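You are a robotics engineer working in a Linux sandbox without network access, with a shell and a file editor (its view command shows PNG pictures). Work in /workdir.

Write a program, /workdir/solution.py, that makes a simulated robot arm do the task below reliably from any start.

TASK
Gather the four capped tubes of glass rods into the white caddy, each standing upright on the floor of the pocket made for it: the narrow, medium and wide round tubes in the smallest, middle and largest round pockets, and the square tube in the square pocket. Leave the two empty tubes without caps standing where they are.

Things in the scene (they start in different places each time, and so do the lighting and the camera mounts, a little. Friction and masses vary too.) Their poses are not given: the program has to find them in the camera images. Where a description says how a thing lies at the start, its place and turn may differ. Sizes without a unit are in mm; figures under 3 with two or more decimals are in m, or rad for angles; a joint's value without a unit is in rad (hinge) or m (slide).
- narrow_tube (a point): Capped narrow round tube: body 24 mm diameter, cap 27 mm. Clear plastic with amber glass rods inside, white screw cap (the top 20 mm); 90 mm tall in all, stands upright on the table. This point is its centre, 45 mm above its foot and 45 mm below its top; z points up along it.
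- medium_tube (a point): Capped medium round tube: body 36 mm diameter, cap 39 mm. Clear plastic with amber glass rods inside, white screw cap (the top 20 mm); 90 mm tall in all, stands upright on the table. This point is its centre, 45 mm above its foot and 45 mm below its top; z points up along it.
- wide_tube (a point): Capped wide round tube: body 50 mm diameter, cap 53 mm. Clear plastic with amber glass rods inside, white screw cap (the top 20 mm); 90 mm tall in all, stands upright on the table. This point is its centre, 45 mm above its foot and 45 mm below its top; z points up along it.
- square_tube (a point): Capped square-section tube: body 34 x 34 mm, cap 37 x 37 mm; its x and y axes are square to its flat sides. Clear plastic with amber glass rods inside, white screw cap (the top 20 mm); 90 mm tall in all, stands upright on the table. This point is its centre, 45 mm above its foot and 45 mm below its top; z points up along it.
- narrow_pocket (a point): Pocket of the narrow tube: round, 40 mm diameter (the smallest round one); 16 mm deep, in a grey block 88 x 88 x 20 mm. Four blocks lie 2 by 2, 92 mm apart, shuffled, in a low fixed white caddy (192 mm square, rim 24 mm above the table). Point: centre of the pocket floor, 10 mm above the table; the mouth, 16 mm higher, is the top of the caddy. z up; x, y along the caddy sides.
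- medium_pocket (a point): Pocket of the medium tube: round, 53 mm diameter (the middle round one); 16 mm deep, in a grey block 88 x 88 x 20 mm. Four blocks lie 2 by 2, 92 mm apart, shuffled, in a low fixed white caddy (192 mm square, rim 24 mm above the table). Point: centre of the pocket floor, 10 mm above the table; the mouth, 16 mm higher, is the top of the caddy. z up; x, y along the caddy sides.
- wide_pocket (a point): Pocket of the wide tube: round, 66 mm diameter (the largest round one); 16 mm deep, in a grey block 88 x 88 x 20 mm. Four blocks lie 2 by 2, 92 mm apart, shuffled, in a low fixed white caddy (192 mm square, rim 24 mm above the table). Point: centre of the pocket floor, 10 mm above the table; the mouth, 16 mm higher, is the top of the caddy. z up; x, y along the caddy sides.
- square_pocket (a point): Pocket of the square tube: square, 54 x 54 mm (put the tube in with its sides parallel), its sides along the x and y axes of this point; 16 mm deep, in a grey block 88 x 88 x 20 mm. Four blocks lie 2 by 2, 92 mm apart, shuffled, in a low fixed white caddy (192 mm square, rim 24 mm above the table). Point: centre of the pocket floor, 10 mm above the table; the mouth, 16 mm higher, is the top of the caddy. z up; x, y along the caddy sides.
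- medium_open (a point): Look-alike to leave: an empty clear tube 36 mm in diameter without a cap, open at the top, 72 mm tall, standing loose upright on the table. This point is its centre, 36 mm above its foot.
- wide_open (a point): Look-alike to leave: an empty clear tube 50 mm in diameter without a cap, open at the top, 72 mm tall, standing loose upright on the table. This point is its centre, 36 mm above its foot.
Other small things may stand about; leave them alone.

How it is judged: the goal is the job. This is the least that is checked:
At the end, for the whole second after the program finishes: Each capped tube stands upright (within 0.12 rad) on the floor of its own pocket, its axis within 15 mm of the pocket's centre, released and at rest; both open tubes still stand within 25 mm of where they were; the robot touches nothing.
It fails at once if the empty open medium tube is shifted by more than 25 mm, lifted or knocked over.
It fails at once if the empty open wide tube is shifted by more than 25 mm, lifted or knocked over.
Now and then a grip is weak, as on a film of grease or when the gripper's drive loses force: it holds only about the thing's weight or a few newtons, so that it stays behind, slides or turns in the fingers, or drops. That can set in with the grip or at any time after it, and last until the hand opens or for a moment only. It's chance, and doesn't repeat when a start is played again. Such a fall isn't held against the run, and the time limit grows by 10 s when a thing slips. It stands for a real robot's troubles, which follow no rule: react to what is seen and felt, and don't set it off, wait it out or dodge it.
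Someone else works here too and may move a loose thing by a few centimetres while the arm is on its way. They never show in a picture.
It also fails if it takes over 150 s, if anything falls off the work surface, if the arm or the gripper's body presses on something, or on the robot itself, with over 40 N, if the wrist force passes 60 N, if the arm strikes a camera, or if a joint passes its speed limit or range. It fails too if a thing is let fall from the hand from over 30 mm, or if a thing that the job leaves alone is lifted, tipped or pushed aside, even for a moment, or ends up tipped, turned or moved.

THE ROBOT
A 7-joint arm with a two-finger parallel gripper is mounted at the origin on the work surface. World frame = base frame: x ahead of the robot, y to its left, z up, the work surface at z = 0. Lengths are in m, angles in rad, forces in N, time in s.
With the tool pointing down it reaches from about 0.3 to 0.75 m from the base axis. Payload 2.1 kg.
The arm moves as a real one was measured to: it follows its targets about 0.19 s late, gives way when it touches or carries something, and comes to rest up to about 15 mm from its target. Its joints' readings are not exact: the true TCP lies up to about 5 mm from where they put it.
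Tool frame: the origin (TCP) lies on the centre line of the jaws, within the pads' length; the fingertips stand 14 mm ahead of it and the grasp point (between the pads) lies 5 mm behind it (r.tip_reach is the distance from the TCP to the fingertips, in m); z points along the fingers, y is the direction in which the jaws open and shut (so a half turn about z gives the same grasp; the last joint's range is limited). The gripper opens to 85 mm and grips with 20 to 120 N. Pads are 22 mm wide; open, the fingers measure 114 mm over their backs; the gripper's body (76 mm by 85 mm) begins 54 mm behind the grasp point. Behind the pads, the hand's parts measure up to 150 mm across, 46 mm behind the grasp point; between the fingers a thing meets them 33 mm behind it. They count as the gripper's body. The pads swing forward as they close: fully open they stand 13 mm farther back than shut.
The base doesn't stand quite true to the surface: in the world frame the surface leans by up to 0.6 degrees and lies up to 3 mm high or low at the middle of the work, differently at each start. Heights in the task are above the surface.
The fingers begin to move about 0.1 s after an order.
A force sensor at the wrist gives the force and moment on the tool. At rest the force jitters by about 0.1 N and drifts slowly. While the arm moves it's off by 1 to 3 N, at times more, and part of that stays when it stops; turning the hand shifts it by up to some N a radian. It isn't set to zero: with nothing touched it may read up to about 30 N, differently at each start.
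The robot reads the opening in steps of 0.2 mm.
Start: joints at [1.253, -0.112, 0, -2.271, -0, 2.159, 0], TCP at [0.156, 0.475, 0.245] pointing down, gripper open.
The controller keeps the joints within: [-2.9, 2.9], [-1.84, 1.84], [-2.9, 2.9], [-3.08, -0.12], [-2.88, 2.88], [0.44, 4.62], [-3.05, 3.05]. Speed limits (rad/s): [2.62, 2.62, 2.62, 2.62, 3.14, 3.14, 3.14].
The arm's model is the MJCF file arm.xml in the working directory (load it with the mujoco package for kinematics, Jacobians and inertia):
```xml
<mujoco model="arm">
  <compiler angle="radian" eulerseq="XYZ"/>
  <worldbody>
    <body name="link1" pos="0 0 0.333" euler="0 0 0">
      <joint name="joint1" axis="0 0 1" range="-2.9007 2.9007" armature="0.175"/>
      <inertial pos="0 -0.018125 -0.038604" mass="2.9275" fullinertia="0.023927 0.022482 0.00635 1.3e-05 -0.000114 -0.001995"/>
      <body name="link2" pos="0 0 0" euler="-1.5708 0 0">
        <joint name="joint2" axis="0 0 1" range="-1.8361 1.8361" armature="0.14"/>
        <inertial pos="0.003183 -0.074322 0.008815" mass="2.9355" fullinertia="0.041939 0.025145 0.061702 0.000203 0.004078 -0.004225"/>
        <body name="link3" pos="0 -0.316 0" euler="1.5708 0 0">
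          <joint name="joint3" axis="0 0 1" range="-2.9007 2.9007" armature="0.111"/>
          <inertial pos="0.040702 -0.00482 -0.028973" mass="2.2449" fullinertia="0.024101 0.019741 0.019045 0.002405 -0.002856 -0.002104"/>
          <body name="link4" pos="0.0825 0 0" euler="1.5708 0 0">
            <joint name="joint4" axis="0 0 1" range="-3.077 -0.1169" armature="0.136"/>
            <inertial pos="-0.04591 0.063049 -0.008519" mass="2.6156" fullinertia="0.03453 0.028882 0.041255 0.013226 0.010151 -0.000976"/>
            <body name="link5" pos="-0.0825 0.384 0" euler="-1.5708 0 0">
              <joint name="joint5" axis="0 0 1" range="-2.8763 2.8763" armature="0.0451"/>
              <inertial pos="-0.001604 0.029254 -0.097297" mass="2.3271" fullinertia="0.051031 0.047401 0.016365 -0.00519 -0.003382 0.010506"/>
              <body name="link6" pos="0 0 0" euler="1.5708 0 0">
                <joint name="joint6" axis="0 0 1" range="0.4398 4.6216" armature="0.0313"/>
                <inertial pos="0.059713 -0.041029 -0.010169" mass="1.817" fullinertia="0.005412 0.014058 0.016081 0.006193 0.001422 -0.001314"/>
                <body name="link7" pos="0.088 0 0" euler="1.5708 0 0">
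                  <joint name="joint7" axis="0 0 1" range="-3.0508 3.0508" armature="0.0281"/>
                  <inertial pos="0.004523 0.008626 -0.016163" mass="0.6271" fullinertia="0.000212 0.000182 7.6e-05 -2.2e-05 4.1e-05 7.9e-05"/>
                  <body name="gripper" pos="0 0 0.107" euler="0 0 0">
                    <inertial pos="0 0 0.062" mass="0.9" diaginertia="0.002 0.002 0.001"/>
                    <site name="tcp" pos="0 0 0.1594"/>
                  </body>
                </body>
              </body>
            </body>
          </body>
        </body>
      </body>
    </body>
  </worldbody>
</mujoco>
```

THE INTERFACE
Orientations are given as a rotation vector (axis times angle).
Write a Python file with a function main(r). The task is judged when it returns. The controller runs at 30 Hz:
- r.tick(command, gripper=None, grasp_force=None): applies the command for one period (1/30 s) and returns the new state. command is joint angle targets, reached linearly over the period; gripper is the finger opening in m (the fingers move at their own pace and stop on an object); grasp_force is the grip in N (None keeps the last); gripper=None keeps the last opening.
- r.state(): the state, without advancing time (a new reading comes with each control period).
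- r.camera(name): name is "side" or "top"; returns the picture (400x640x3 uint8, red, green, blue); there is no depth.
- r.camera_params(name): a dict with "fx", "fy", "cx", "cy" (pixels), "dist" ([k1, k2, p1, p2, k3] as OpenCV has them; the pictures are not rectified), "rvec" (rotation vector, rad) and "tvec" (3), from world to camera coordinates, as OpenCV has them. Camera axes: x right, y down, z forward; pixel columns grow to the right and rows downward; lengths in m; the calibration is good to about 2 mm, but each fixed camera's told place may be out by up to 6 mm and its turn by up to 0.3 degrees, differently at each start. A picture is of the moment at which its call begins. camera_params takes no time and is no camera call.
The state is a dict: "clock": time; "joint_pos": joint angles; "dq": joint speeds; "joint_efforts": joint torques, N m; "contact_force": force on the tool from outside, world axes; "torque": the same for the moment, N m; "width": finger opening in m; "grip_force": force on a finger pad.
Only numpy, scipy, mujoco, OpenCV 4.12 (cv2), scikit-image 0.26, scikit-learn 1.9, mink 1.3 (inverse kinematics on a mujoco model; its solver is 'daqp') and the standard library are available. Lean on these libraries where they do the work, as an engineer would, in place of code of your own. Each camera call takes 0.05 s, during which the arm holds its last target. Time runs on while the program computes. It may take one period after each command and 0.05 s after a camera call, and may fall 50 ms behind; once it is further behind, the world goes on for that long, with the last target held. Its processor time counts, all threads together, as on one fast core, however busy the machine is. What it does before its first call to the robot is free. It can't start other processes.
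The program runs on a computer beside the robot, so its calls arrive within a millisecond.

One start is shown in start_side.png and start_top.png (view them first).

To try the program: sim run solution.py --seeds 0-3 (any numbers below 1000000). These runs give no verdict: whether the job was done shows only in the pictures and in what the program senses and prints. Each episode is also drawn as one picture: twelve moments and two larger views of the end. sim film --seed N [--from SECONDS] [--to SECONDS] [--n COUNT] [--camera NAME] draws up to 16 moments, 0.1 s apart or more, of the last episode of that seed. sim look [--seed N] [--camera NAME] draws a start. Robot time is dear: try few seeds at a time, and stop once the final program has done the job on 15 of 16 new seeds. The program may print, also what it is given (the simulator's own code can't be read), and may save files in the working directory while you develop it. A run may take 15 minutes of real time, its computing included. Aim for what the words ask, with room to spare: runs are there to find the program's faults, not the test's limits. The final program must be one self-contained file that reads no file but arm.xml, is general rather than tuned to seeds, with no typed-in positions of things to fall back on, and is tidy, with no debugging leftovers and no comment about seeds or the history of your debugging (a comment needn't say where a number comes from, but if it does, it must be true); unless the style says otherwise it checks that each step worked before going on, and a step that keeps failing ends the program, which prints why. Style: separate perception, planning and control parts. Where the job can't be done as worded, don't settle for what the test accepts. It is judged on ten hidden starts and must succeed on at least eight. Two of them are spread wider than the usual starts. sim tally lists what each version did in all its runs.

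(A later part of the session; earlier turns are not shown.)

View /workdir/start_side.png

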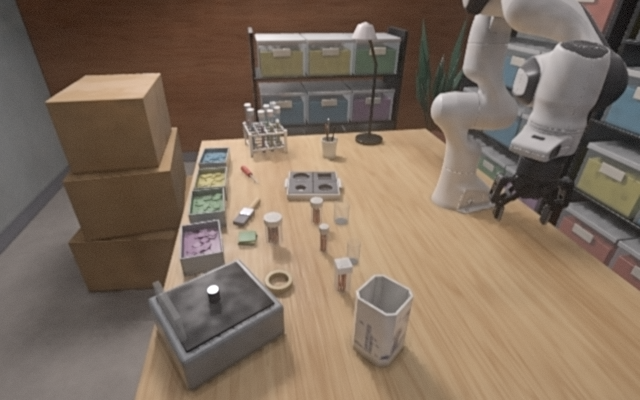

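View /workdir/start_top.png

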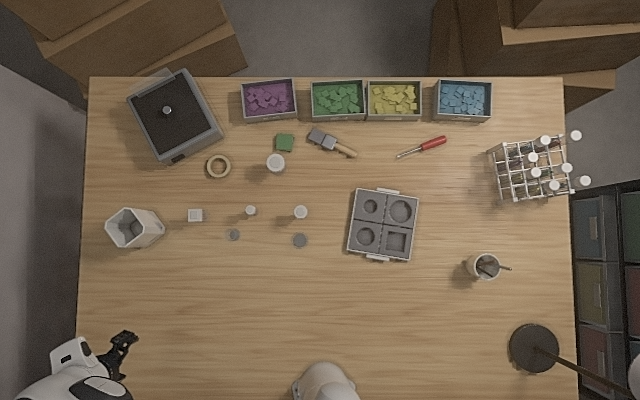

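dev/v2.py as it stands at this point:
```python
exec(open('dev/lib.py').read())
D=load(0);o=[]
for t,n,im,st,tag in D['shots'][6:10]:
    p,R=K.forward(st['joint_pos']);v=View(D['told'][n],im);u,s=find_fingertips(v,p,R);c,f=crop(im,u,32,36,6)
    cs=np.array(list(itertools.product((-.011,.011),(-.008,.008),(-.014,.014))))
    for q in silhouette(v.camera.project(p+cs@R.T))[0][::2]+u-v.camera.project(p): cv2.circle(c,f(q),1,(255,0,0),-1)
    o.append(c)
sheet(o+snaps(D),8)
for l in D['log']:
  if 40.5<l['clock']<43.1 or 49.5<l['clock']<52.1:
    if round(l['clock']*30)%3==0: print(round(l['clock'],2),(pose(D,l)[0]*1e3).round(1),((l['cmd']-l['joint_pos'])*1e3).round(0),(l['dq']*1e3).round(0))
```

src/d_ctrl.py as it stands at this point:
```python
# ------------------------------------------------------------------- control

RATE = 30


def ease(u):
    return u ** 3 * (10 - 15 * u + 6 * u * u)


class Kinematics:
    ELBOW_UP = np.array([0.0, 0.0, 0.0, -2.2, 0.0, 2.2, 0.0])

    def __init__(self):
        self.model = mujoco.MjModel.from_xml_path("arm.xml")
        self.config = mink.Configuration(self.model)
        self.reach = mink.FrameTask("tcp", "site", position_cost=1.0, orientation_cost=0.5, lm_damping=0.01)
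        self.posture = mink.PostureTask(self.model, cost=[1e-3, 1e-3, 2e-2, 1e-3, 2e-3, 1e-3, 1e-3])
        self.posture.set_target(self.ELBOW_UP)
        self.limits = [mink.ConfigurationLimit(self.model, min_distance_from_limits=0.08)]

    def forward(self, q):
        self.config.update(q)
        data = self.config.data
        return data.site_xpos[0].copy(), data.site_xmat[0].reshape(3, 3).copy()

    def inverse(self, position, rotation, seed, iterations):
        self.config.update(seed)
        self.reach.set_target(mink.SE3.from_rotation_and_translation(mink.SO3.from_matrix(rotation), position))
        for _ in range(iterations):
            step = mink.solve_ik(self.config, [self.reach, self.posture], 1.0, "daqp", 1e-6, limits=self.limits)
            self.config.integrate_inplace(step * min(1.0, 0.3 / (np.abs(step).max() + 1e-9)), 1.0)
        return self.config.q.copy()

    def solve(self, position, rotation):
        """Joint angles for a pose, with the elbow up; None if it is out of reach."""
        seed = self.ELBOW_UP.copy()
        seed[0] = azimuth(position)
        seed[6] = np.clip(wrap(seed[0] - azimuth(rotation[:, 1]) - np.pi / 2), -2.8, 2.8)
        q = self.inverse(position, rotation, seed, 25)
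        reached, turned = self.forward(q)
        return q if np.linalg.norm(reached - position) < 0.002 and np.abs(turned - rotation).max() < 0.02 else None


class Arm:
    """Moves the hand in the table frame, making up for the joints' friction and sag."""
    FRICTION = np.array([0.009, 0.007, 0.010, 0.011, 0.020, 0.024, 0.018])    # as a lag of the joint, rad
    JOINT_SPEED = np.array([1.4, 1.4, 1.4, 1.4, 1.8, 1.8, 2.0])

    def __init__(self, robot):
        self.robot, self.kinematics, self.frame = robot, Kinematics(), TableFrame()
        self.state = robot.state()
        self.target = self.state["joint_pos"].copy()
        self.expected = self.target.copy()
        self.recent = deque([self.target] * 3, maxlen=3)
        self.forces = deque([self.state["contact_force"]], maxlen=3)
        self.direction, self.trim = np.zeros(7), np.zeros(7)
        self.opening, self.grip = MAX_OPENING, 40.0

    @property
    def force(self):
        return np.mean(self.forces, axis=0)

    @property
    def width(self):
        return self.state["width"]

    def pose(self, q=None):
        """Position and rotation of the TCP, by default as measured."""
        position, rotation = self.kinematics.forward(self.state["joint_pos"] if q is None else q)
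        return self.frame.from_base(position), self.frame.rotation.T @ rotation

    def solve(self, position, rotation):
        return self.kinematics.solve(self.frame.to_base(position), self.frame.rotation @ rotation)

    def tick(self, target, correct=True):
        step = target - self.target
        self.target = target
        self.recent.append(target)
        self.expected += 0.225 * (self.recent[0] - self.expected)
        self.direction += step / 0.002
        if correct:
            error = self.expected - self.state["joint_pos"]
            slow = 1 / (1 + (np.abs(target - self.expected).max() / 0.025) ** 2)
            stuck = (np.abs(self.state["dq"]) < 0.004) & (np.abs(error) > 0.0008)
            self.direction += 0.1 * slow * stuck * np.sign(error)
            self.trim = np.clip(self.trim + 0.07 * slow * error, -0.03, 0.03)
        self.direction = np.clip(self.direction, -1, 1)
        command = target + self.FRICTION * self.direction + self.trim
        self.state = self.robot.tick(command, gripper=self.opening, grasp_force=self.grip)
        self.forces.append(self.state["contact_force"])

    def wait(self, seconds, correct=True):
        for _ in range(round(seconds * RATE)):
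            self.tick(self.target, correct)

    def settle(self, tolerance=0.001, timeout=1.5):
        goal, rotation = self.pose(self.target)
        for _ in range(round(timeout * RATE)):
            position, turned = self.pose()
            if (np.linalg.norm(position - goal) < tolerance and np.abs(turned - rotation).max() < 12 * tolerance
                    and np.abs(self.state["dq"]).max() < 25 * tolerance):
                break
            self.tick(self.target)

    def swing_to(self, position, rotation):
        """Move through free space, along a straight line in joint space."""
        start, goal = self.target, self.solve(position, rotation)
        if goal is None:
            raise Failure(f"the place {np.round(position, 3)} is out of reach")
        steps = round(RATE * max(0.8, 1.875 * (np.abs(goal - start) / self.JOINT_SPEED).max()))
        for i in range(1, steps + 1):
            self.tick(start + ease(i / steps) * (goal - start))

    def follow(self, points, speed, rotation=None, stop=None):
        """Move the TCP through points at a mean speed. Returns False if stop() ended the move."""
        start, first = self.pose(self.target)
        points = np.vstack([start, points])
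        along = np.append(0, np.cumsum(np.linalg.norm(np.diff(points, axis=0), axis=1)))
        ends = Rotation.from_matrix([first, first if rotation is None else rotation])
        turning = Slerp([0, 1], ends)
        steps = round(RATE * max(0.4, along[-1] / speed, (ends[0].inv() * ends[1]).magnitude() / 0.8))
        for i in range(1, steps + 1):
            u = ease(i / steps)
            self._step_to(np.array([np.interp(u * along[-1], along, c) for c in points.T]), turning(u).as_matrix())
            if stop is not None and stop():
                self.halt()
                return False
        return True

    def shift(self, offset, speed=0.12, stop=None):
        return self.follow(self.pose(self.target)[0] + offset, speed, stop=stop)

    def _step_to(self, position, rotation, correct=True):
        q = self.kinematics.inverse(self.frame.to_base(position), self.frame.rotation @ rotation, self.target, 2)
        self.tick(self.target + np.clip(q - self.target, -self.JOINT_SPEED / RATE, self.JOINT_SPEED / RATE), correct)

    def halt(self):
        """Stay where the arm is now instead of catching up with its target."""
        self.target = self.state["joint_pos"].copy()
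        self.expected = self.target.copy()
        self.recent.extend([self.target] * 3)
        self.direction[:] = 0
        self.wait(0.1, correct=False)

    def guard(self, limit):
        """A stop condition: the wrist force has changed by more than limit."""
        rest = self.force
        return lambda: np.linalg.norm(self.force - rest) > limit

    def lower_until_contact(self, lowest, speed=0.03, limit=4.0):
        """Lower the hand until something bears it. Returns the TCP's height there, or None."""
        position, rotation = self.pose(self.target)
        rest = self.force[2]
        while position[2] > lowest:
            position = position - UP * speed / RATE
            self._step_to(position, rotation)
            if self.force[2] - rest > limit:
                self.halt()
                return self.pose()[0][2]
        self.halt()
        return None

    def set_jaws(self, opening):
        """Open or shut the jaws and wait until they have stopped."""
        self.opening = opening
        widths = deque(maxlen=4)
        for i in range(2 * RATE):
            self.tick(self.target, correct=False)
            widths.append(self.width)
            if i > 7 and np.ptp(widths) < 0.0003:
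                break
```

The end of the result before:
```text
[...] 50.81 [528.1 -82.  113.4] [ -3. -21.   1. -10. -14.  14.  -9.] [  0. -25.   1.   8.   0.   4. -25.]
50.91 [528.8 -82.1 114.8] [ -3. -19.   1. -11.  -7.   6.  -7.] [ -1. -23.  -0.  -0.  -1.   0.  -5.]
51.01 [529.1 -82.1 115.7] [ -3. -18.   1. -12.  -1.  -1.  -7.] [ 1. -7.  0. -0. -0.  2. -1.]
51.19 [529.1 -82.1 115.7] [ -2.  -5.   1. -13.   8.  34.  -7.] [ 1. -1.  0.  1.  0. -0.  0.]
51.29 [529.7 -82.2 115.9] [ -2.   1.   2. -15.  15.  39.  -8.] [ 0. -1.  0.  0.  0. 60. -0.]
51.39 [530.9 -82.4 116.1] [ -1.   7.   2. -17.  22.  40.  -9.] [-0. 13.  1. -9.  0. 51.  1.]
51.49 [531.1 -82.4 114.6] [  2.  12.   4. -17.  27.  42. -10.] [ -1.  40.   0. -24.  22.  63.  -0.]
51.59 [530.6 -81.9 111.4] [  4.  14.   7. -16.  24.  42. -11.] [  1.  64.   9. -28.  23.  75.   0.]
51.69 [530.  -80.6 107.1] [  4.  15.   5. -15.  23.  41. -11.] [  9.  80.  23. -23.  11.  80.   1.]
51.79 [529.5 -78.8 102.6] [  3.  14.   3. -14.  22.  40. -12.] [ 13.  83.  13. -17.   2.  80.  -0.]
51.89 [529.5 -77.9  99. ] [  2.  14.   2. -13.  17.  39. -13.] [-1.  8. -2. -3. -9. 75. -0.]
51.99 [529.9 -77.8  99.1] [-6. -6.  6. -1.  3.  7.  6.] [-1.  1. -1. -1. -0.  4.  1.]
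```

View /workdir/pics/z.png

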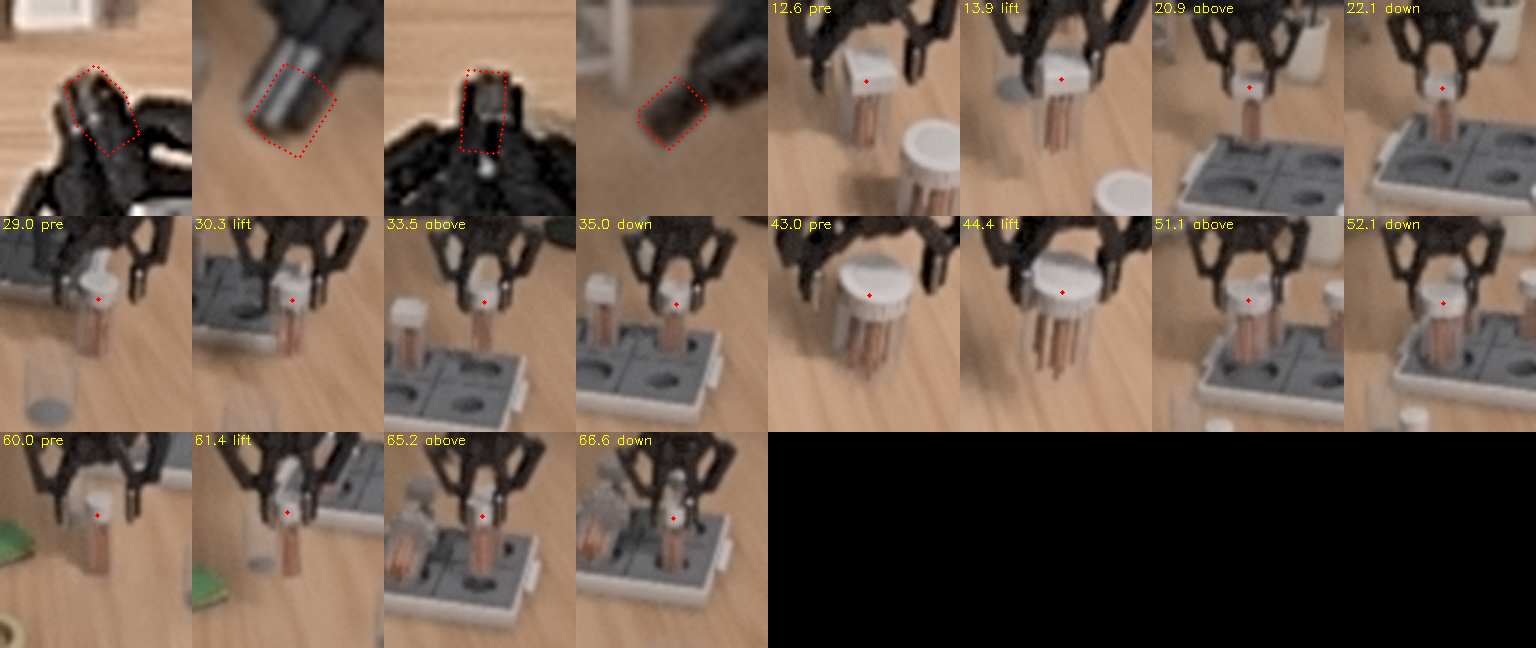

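```bash
cd /workdir; cat > dev/id2.py <<'E'
exec(open('dev/lib.py').read())
np.set_printoptions(precision=3)
L=load(0)['log']
m=K.model;d=mujoco.MjData(m)
t=np.array([l['clock'] for l in L]);q=np.array([l['joint_pos'] for l in L]);c=np.array([l['cmd'] for l in L]);dq=np.array([l['dq'] for l in L]);tau=np.array([l['joint_efforts'] for l in L])
a=np.gradient(dq,t,axis=0);G=[];ID=[];Js=[]
for i in range(len(t)):
    d.qpos[:]=q[i];d.qvel[:]=0;mujoco.mj_forward(m,d);G.append(d.qfrc_bias.copy());J=np.zeros((6,7));mujoco.mj_jacSite(m,d,J[:3],J[3:],0);Js.append(J)
    d.qvel[:]=dq[i];d.qacc[:]=a[i];mujoco.mj_inverse(m,d);ID.append(d.qfrc_inverse.copy())
G,ID,Js=map(np.array,(G,ID,Js))
ok=np.r_[False,np.diff(t)<.034]; ok=ndimage.binary_erosion(ok,iterations=4)
def feats(e):
    F=np.zeros((len(t),7,9))
    for j in range(7):F[:,j,j]=e[:,j]
    F[:,:,7]=np.einsum('nki,nkj,nj->ni',Js[:,:3],Js[:,:3],e);F[:,:,8]=np.einsum('nki,nkj,nj->ni',Js[:,3:],Js[:,3:],e);return F
eye=np.tile(np.eye(7),(len(t),1,1))
for name,Y in (('tau-g',tau-G),('dyn',ID-G)):
 for dl in (0,.017,.033,.05,.07):
  e=np.array([np.interp(t-dl,t,c[:,j]) for j in range(7)]).T-q
  A=np.concatenate([feats(e),-feats(dq),eye],2)
  w=np.tile(ok[:,None],(1,7))
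  if name=='dyn':
    Y2=feats(e)[:,:,7]*750; A=np.concatenate([np.delete(A,7,2),-eye*np.sign(dq)[:,None],-(ID-G)[...,None]],2); w&=abs(dq)>.01; y=-Y2
  else: y=Y
  x=np.linalg.lstsq(A[w],y[w],rcond=None)[0];print(name,dl,np.std(A[w]@x-y[w]).round(3),x)
for j in range(7):
  k=ok&(abs(dq[:,j])>.02);x=np.linalg.lstsq(np.c_[np.sign(dq[k,j]),dq[k,j],np.ones(k.sum())],(tau-ID)[k,j],rcond=None);print(j,x[0],np.sqrt(x[1]/k.sum()))
E
python dev/id2.py
```

```text
tau-g 0 0.39 [ 24.206  30.982  49.322   9.103  37.392  20.022   4.836 172.694   6.254   4.983   7.131   1.358   2.705   4.796   3.06    0.704  20.458   1.211  -0.077  -0.024  -0.049  -0.197  -0.017   0.005
  -0.069]
tau-g 0.017 0.347 [ 28.88   34.246  49.272  11.213  36.795  22.041   6.423 197.688   7.871   5.468   7.562   1.573   3.184   5.772   3.104   0.935  21.827   1.408  -0.088  -0.001  -0.062  -0.155  -0.02    0.02
  -0.07 ]
tau-g 0.033 0.308 [ 34.946  38.226  48.644  13.452  35.867  23.639   8.503 223.267   9.45    6.042   8.09    1.55    3.626   6.367   3.037   1.208  22.897   1.556  -0.099   0.026  -0.077  -0.111  -0.021   0.035
  -0.071]
tau-g 0.05 0.279 [ 41.02   43.017  47.799  15.747  34.782  24.927  10.262 251.754  11.076   6.36    8.627   1.244   3.994   6.702   2.846   1.352  23.376   1.648  -0.112   0.059  -0.093  -0.063  -0.022   0.051
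  -0.073]
tau-g 0.07 0.283 [ 48.346  50.87   46.048  17.783  33.605  25.979  11.446 281.744  12.039   6.445   9.457   0.272   4.169   6.292   2.511   1.315  22.727   1.562  -0.128   0.112  -0.113  -0.013  -0.021   0.068
  -0.073]
dyn 0 1.23 [-33.254  57.166  74.385 -16.142  26.67   55.184  -2.368  11.94   -4.159  12.961 -14.578   1.34    8.161   9.522  -0.361 115.034   2.17   -0.141   0.913  -0.287  -0.162  -0.258   0.4    -0.026
   0.302   2.274   1.274   0.282   0.944   1.824   0.138   2.621]
dyn 0.017 1.056 [-16.451  64.519  74.198  -9.097  27.39   64.665  -1.325  15.084  -1.04   14.122 -10.243   2.755   7.624   9.734  -0.254 104.41    2.644  -0.163   0.91   -0.313  -0.024  -0.249   0.45   -0.038
   0.455   2.256   1.152   0.447   1.019   2.103   0.202   2.491]
dyn 0.033 0.921 [ 3.5   72.21  73.131 -2.642 25.748 74.931  2.539 16.958  2.031 15.155 -6.263  3.842  6.848  9.869  0.303 94.692  2.812 -0.179  0.915 -0.337  0.106 -0.239  0.498 -0.056  0.625  2.235  1.031  0.61
  1.026  2.38   0.283  2.346]
dyn 0.05 0.815 [20.575 78.12  69.643  3.243 22.692 84.81   8.248 18.14   4.07  15.507 -3.602  4.621  6.077  9.581  1.02  84.159  2.783 -0.195  0.904 -0.353  0.235 -0.225  0.544 -0.079  0.763  2.178  0.917  0.761
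  0.99   2.633  0.38   2.148]
dyn 0.07 0.77 [32.107 81.55  56.988  4.704 14.19  95.364 10.573 13.427  4.509 14.831 -2.836  4.288  3.906  8.96   1.14  73.506  1.867 -0.219  0.869 -0.353  0.346 -0.195  0.587 -0.072  0.834  2.049  0.736  0.902
  0.777  2.809  0.341  1.831]
0 [ 0.699  0.355 -0.089] [0.203]
1 [ 1.067  0.018 -0.359] [0.333]
2 [ 0.594 -0.675  0.064] [0.228]
3 [ 0.813  0.006 -0.285] [0.199]
4 [ 0.889 -0.124  0.081] [0.069]
5 [ 0.786  0.052 -0.139] [0.097]
6 [ 0.347  0.055 -0.001] [0.033]
```

```bash
cd /workdir; python - <<'E'
s=open('src/d_ctrl.py').read()
s=s.replace('''    def inverse(self''','''    def impedance(self, q):
        """Stiffness, damping and inertia of the servoed arm in joint space (gains fitted to its logs)."""
        self.config.update(q)
        data, jacobian, inertia = self.config.data, np.zeros((6, 7)), np.zeros((7, 7))
        mujoco.mj_jacSite(self.model, data, jacobian[:3], jacobian[3:], 0)
        mujoco.mj_crb(self.model, data)
        for column, unit in zip(inertia, np.eye(7)):
            mujoco.mj_mulM(self.model, data, column, unit)
        linear, angular = jacobian[:3].T @ jacobian[:3], jacobian[3:].T @ jacobian[3:]
        stiffness = np.diag([43, 44, 48, 17, 35, 25, 10.5]) + 270 * linear + 11.5 * angular
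        damping = np.diag([6.3, 8.6, 2, 4, 5, 2.8, 1.3]) + 23 * linear + 1.6 * angular
        return stiffness, damping, inertia

    def inverse(self''')
a=s.index('    FRICTION = ');b=s.index('    JOINT_SPEED')
s=s[:a]+'    FRICTION = np.array([0.7, 1.05, 0.6, 0.8, 0.85, 0.78, 0.35])    # N m\n'+s[b:]
s=s.replace("        self.expected = self.target.copy()\n","").replace("deque([self.target] * 3, maxlen=3)","deque([self.target] * 3, maxlen=3)")
a=s.index('    def tick(');b=s.index('    def wait(')
s=s[:a]+'''    def tick(self, target, correct=True):
        """One period: feed forward the torque the move needs, and trim away what error is left."""
        speed = (target - self.recent[-1]) * RATE
        acceleration = np.clip((speed - (self.recent[-1] - self.recent[-2]) * RATE) * RATE, -8, 8)
        expected = PP['w'] * self.recent[-1] + (1 - PP['w']) * self.recent[-2]
        self.target = target
        self.recent.append(target)
        stiffness, damping, inertia = self.kinematics.impedance(target)
        self.direction = np.clip(self.direction + speed / RATE / PP['q0'], -1, 1)
        if correct:
            error = expected - self.state["joint_pos"]
            calm = 1 / (1 + (np.abs(speed).max() / PP['v']) ** 2)
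            stuck = (np.abs(self.state["dq"]) < 0.004) & (np.abs(error) > PP['e'])
            self.direction = np.clip(self.direction + PP['b'] * stuck * np.sign(error), -1, 1)
            self.trim = np.clip(self.trim + PP['i'] * calm * stiffness @ error, -1.5 * self.FRICTION, 1.5 * self.FRICTION)
            self.feedback = PP['p'] * calm * np.clip(error, -0.01, 0.01)
        torque = damping @ speed + PP['m'] * inertia @ acceleration + PP['f'] * self.FRICTION * self.direction + self.trim
        command = target + np.linalg.solve(stiffness, torque) + self.feedback * correct
        self.state = self.robot.tick(command, gripper=self.opening, grasp_force=self.grip)
        self.forces.append(self.state["contact_force"])

'''+s[b:]
s=s.replace("RATE = 30\n","RATE = 30\nPP = dict(w=0.5, q0=0.001, v=0.3, e=0.001, b=0.1, i=0.03, p=0.5, m=0.8, f=0.85)\n").replace("self.direction, self.trim = np.zeros(7), np.zeros(7)","self.direction, self.trim, self.feedback = np.zeros((3, 7))")
open('src/d_ctrl.py','w').write(s)
E
cat > dev/fake.py <<'E'
exec(open('dev/lib.py').read())
class Fake:
    def __init__(s,seed,q0=None):
        g=s.g=np.random.default_rng(seed); s.m=m=mujoco.MjModel.from_xml_path('arm.xml'); m.opt.gravity[:]=0; m.opt.timestep=1/300
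        v=0 if seed==0 else 1
        m.dof_frictionloss[:]=np.array([0.7,1.07,0.6,0.81,0.89,0.79,0.35])*(1+v*g.uniform(-.3,.3,7)); m.dof_solimp[:,:2]=.995; m.dof_solref[:,0]=.008
        s.d=mujoco.MjData(m); s.d.qpos[:]=[0,-.6,0,-2.6,0,2,0] if q0 is None else q0; s.K=Kinematics(); s.c=s.d.qpos.copy(); s.buf=deque([s.c]*(12+v*g.integers(-3,4))); s.bias=np.array([-.09,-.36,.06,-.28,.08,-.14,0])*(1+v*g.uniform(-1,1)); s.ks=1+v*g.uniform(-.15,.25); s.tr=[]
    def state(s): return dict(joint_pos=s.d.qpos.copy(),dq=s.d.qvel+s.g.normal(0,.0007,7),contact_force=np.zeros(3),width=0,clock=s.d.time)
    def tick(s,c,**k):
        Kp,Kd,_=s.K.impedance(s.d.qpos)
        for i in range(10):
            s.buf.append(s.c+(c-s.c)*(i+1)/10); s.d.qfrc_applied[:]=s.ks*Kp@(s.buf.popleft()-s.d.qpos)-Kd@s.d.qvel-s.bias; mujoco.mj_step(s.m,s.d)
        s.c=c; s.tr.append(s.d.qpos.copy()); return s.state()
def trial(seed):
    f=Fake(seed);a=Arm(f);g=np.random.default_rng(seed);T=[];E=[];X=[]
    def st(p):
        t=f.d.time;a.settle();T.append(f.d.time-t);E.append(np.linalg.norm(a.pose()[0]-p))
    def dev(n,p): X.append(max(np.linalg.norm(K.forward(q)[0][:2]-p[:2]) for q in f.tr[n:]))
    p=np.array([g.uniform(.38,.65),g.uniform(0,.4),.07]);P=np.array([g.uniform(.4,.65),g.uniform(-.3,-.1),.115])
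    a.swing_to(p+.07*UP,hand_rotation(g.uniform(-1.5,1.5)));a.settle(.003);n=len(f.tr);a.follow(p,.07);st(p);dev(n,p)
    a.shift(.045*UP,.07);a.follow(P,.13);st(P);n=len(f.tr);a.lower_until_contact(.08);dev(n,P)
    return np.r_[T,np.array(E)*1e3,np.array(X)*1e3]
def ev():
    r=np.array([trial(s) for s in range(10)]);return r.mean(0),r.max(0)
if __name__=='__main__':
    L=load(0)['log'][1080:1320];f=Fake(0,L[0]['joint_pos'])
    for l in L[1:]: f.tick(l['cmd'])
    print('replay err mrad',(np.abs(np.array(f.tr)-[l['joint_pos'] for l in L[1:]]).mean(0)*1e3).round(1))
    def cost():
        m,x=ev();return m[:2].sum()+m[2:].sum()*.5+x[2:].sum()*.15,m,x
    best=cost();print(best)
    for rnd in range(2):
      for k,vals in dict(w=(0,1),p=(0,1,1.5),i=(.015,.06,.1),b=(.05,.2,.35),e=(.0005,.002),f=(.7,1.),q0=(.0003,.003),v=(.1,1),m=(.5,1.)).items():
        for v in vals:
            o=PP[k];PP[k]=v;c=cost()
            if c[0]<best[0]-.03: best=c
            else: PP[k]=o
      print(PP,best[0],best[1].round(2),best[2].round(2))
E
time python dev/fake.py
```

```text
replay err mrad [ 4.7 12.6  2.6  7.7  3.8  6.3  4.8]
(5.995257528497098, array([0.79333333, 0.71      , 1.03034249, 1.00278742, 2.79755091, 1.24037193]), array([1.5       , 1.5       , 1.6882334 , 1.62208662, 4.6232676 , 1.77573119]))
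{'w': 0, 'q0': 0.0003, 'v': 0.3, 'e': 0.0005, 'b': 0.1, 'i': 0.015, 'p': 1.5, 'm': 0.8, 'f': 0.85} 3.234361444597503 [0.24 0.   0.64 0.41 2.36 0.87] [1.2  0.   0.97 0.88 2.75 1.1 ]
{'w': 0, 'q0': 0.0003, 'v': 0.3, 'e': 0.0005, 'b': 0.1, 'i': 0.015, 'p': 1.5, 'm': 0.8, 'f': 0.85} 3.234361444597503 [0.24 0.   0.64 0.41 2.36 0.87] [1.2  0.   0.97 0.88 2.75 1.1 ]

real	2m28.051s
user	2m27.935s
sys	0m0.672s
```

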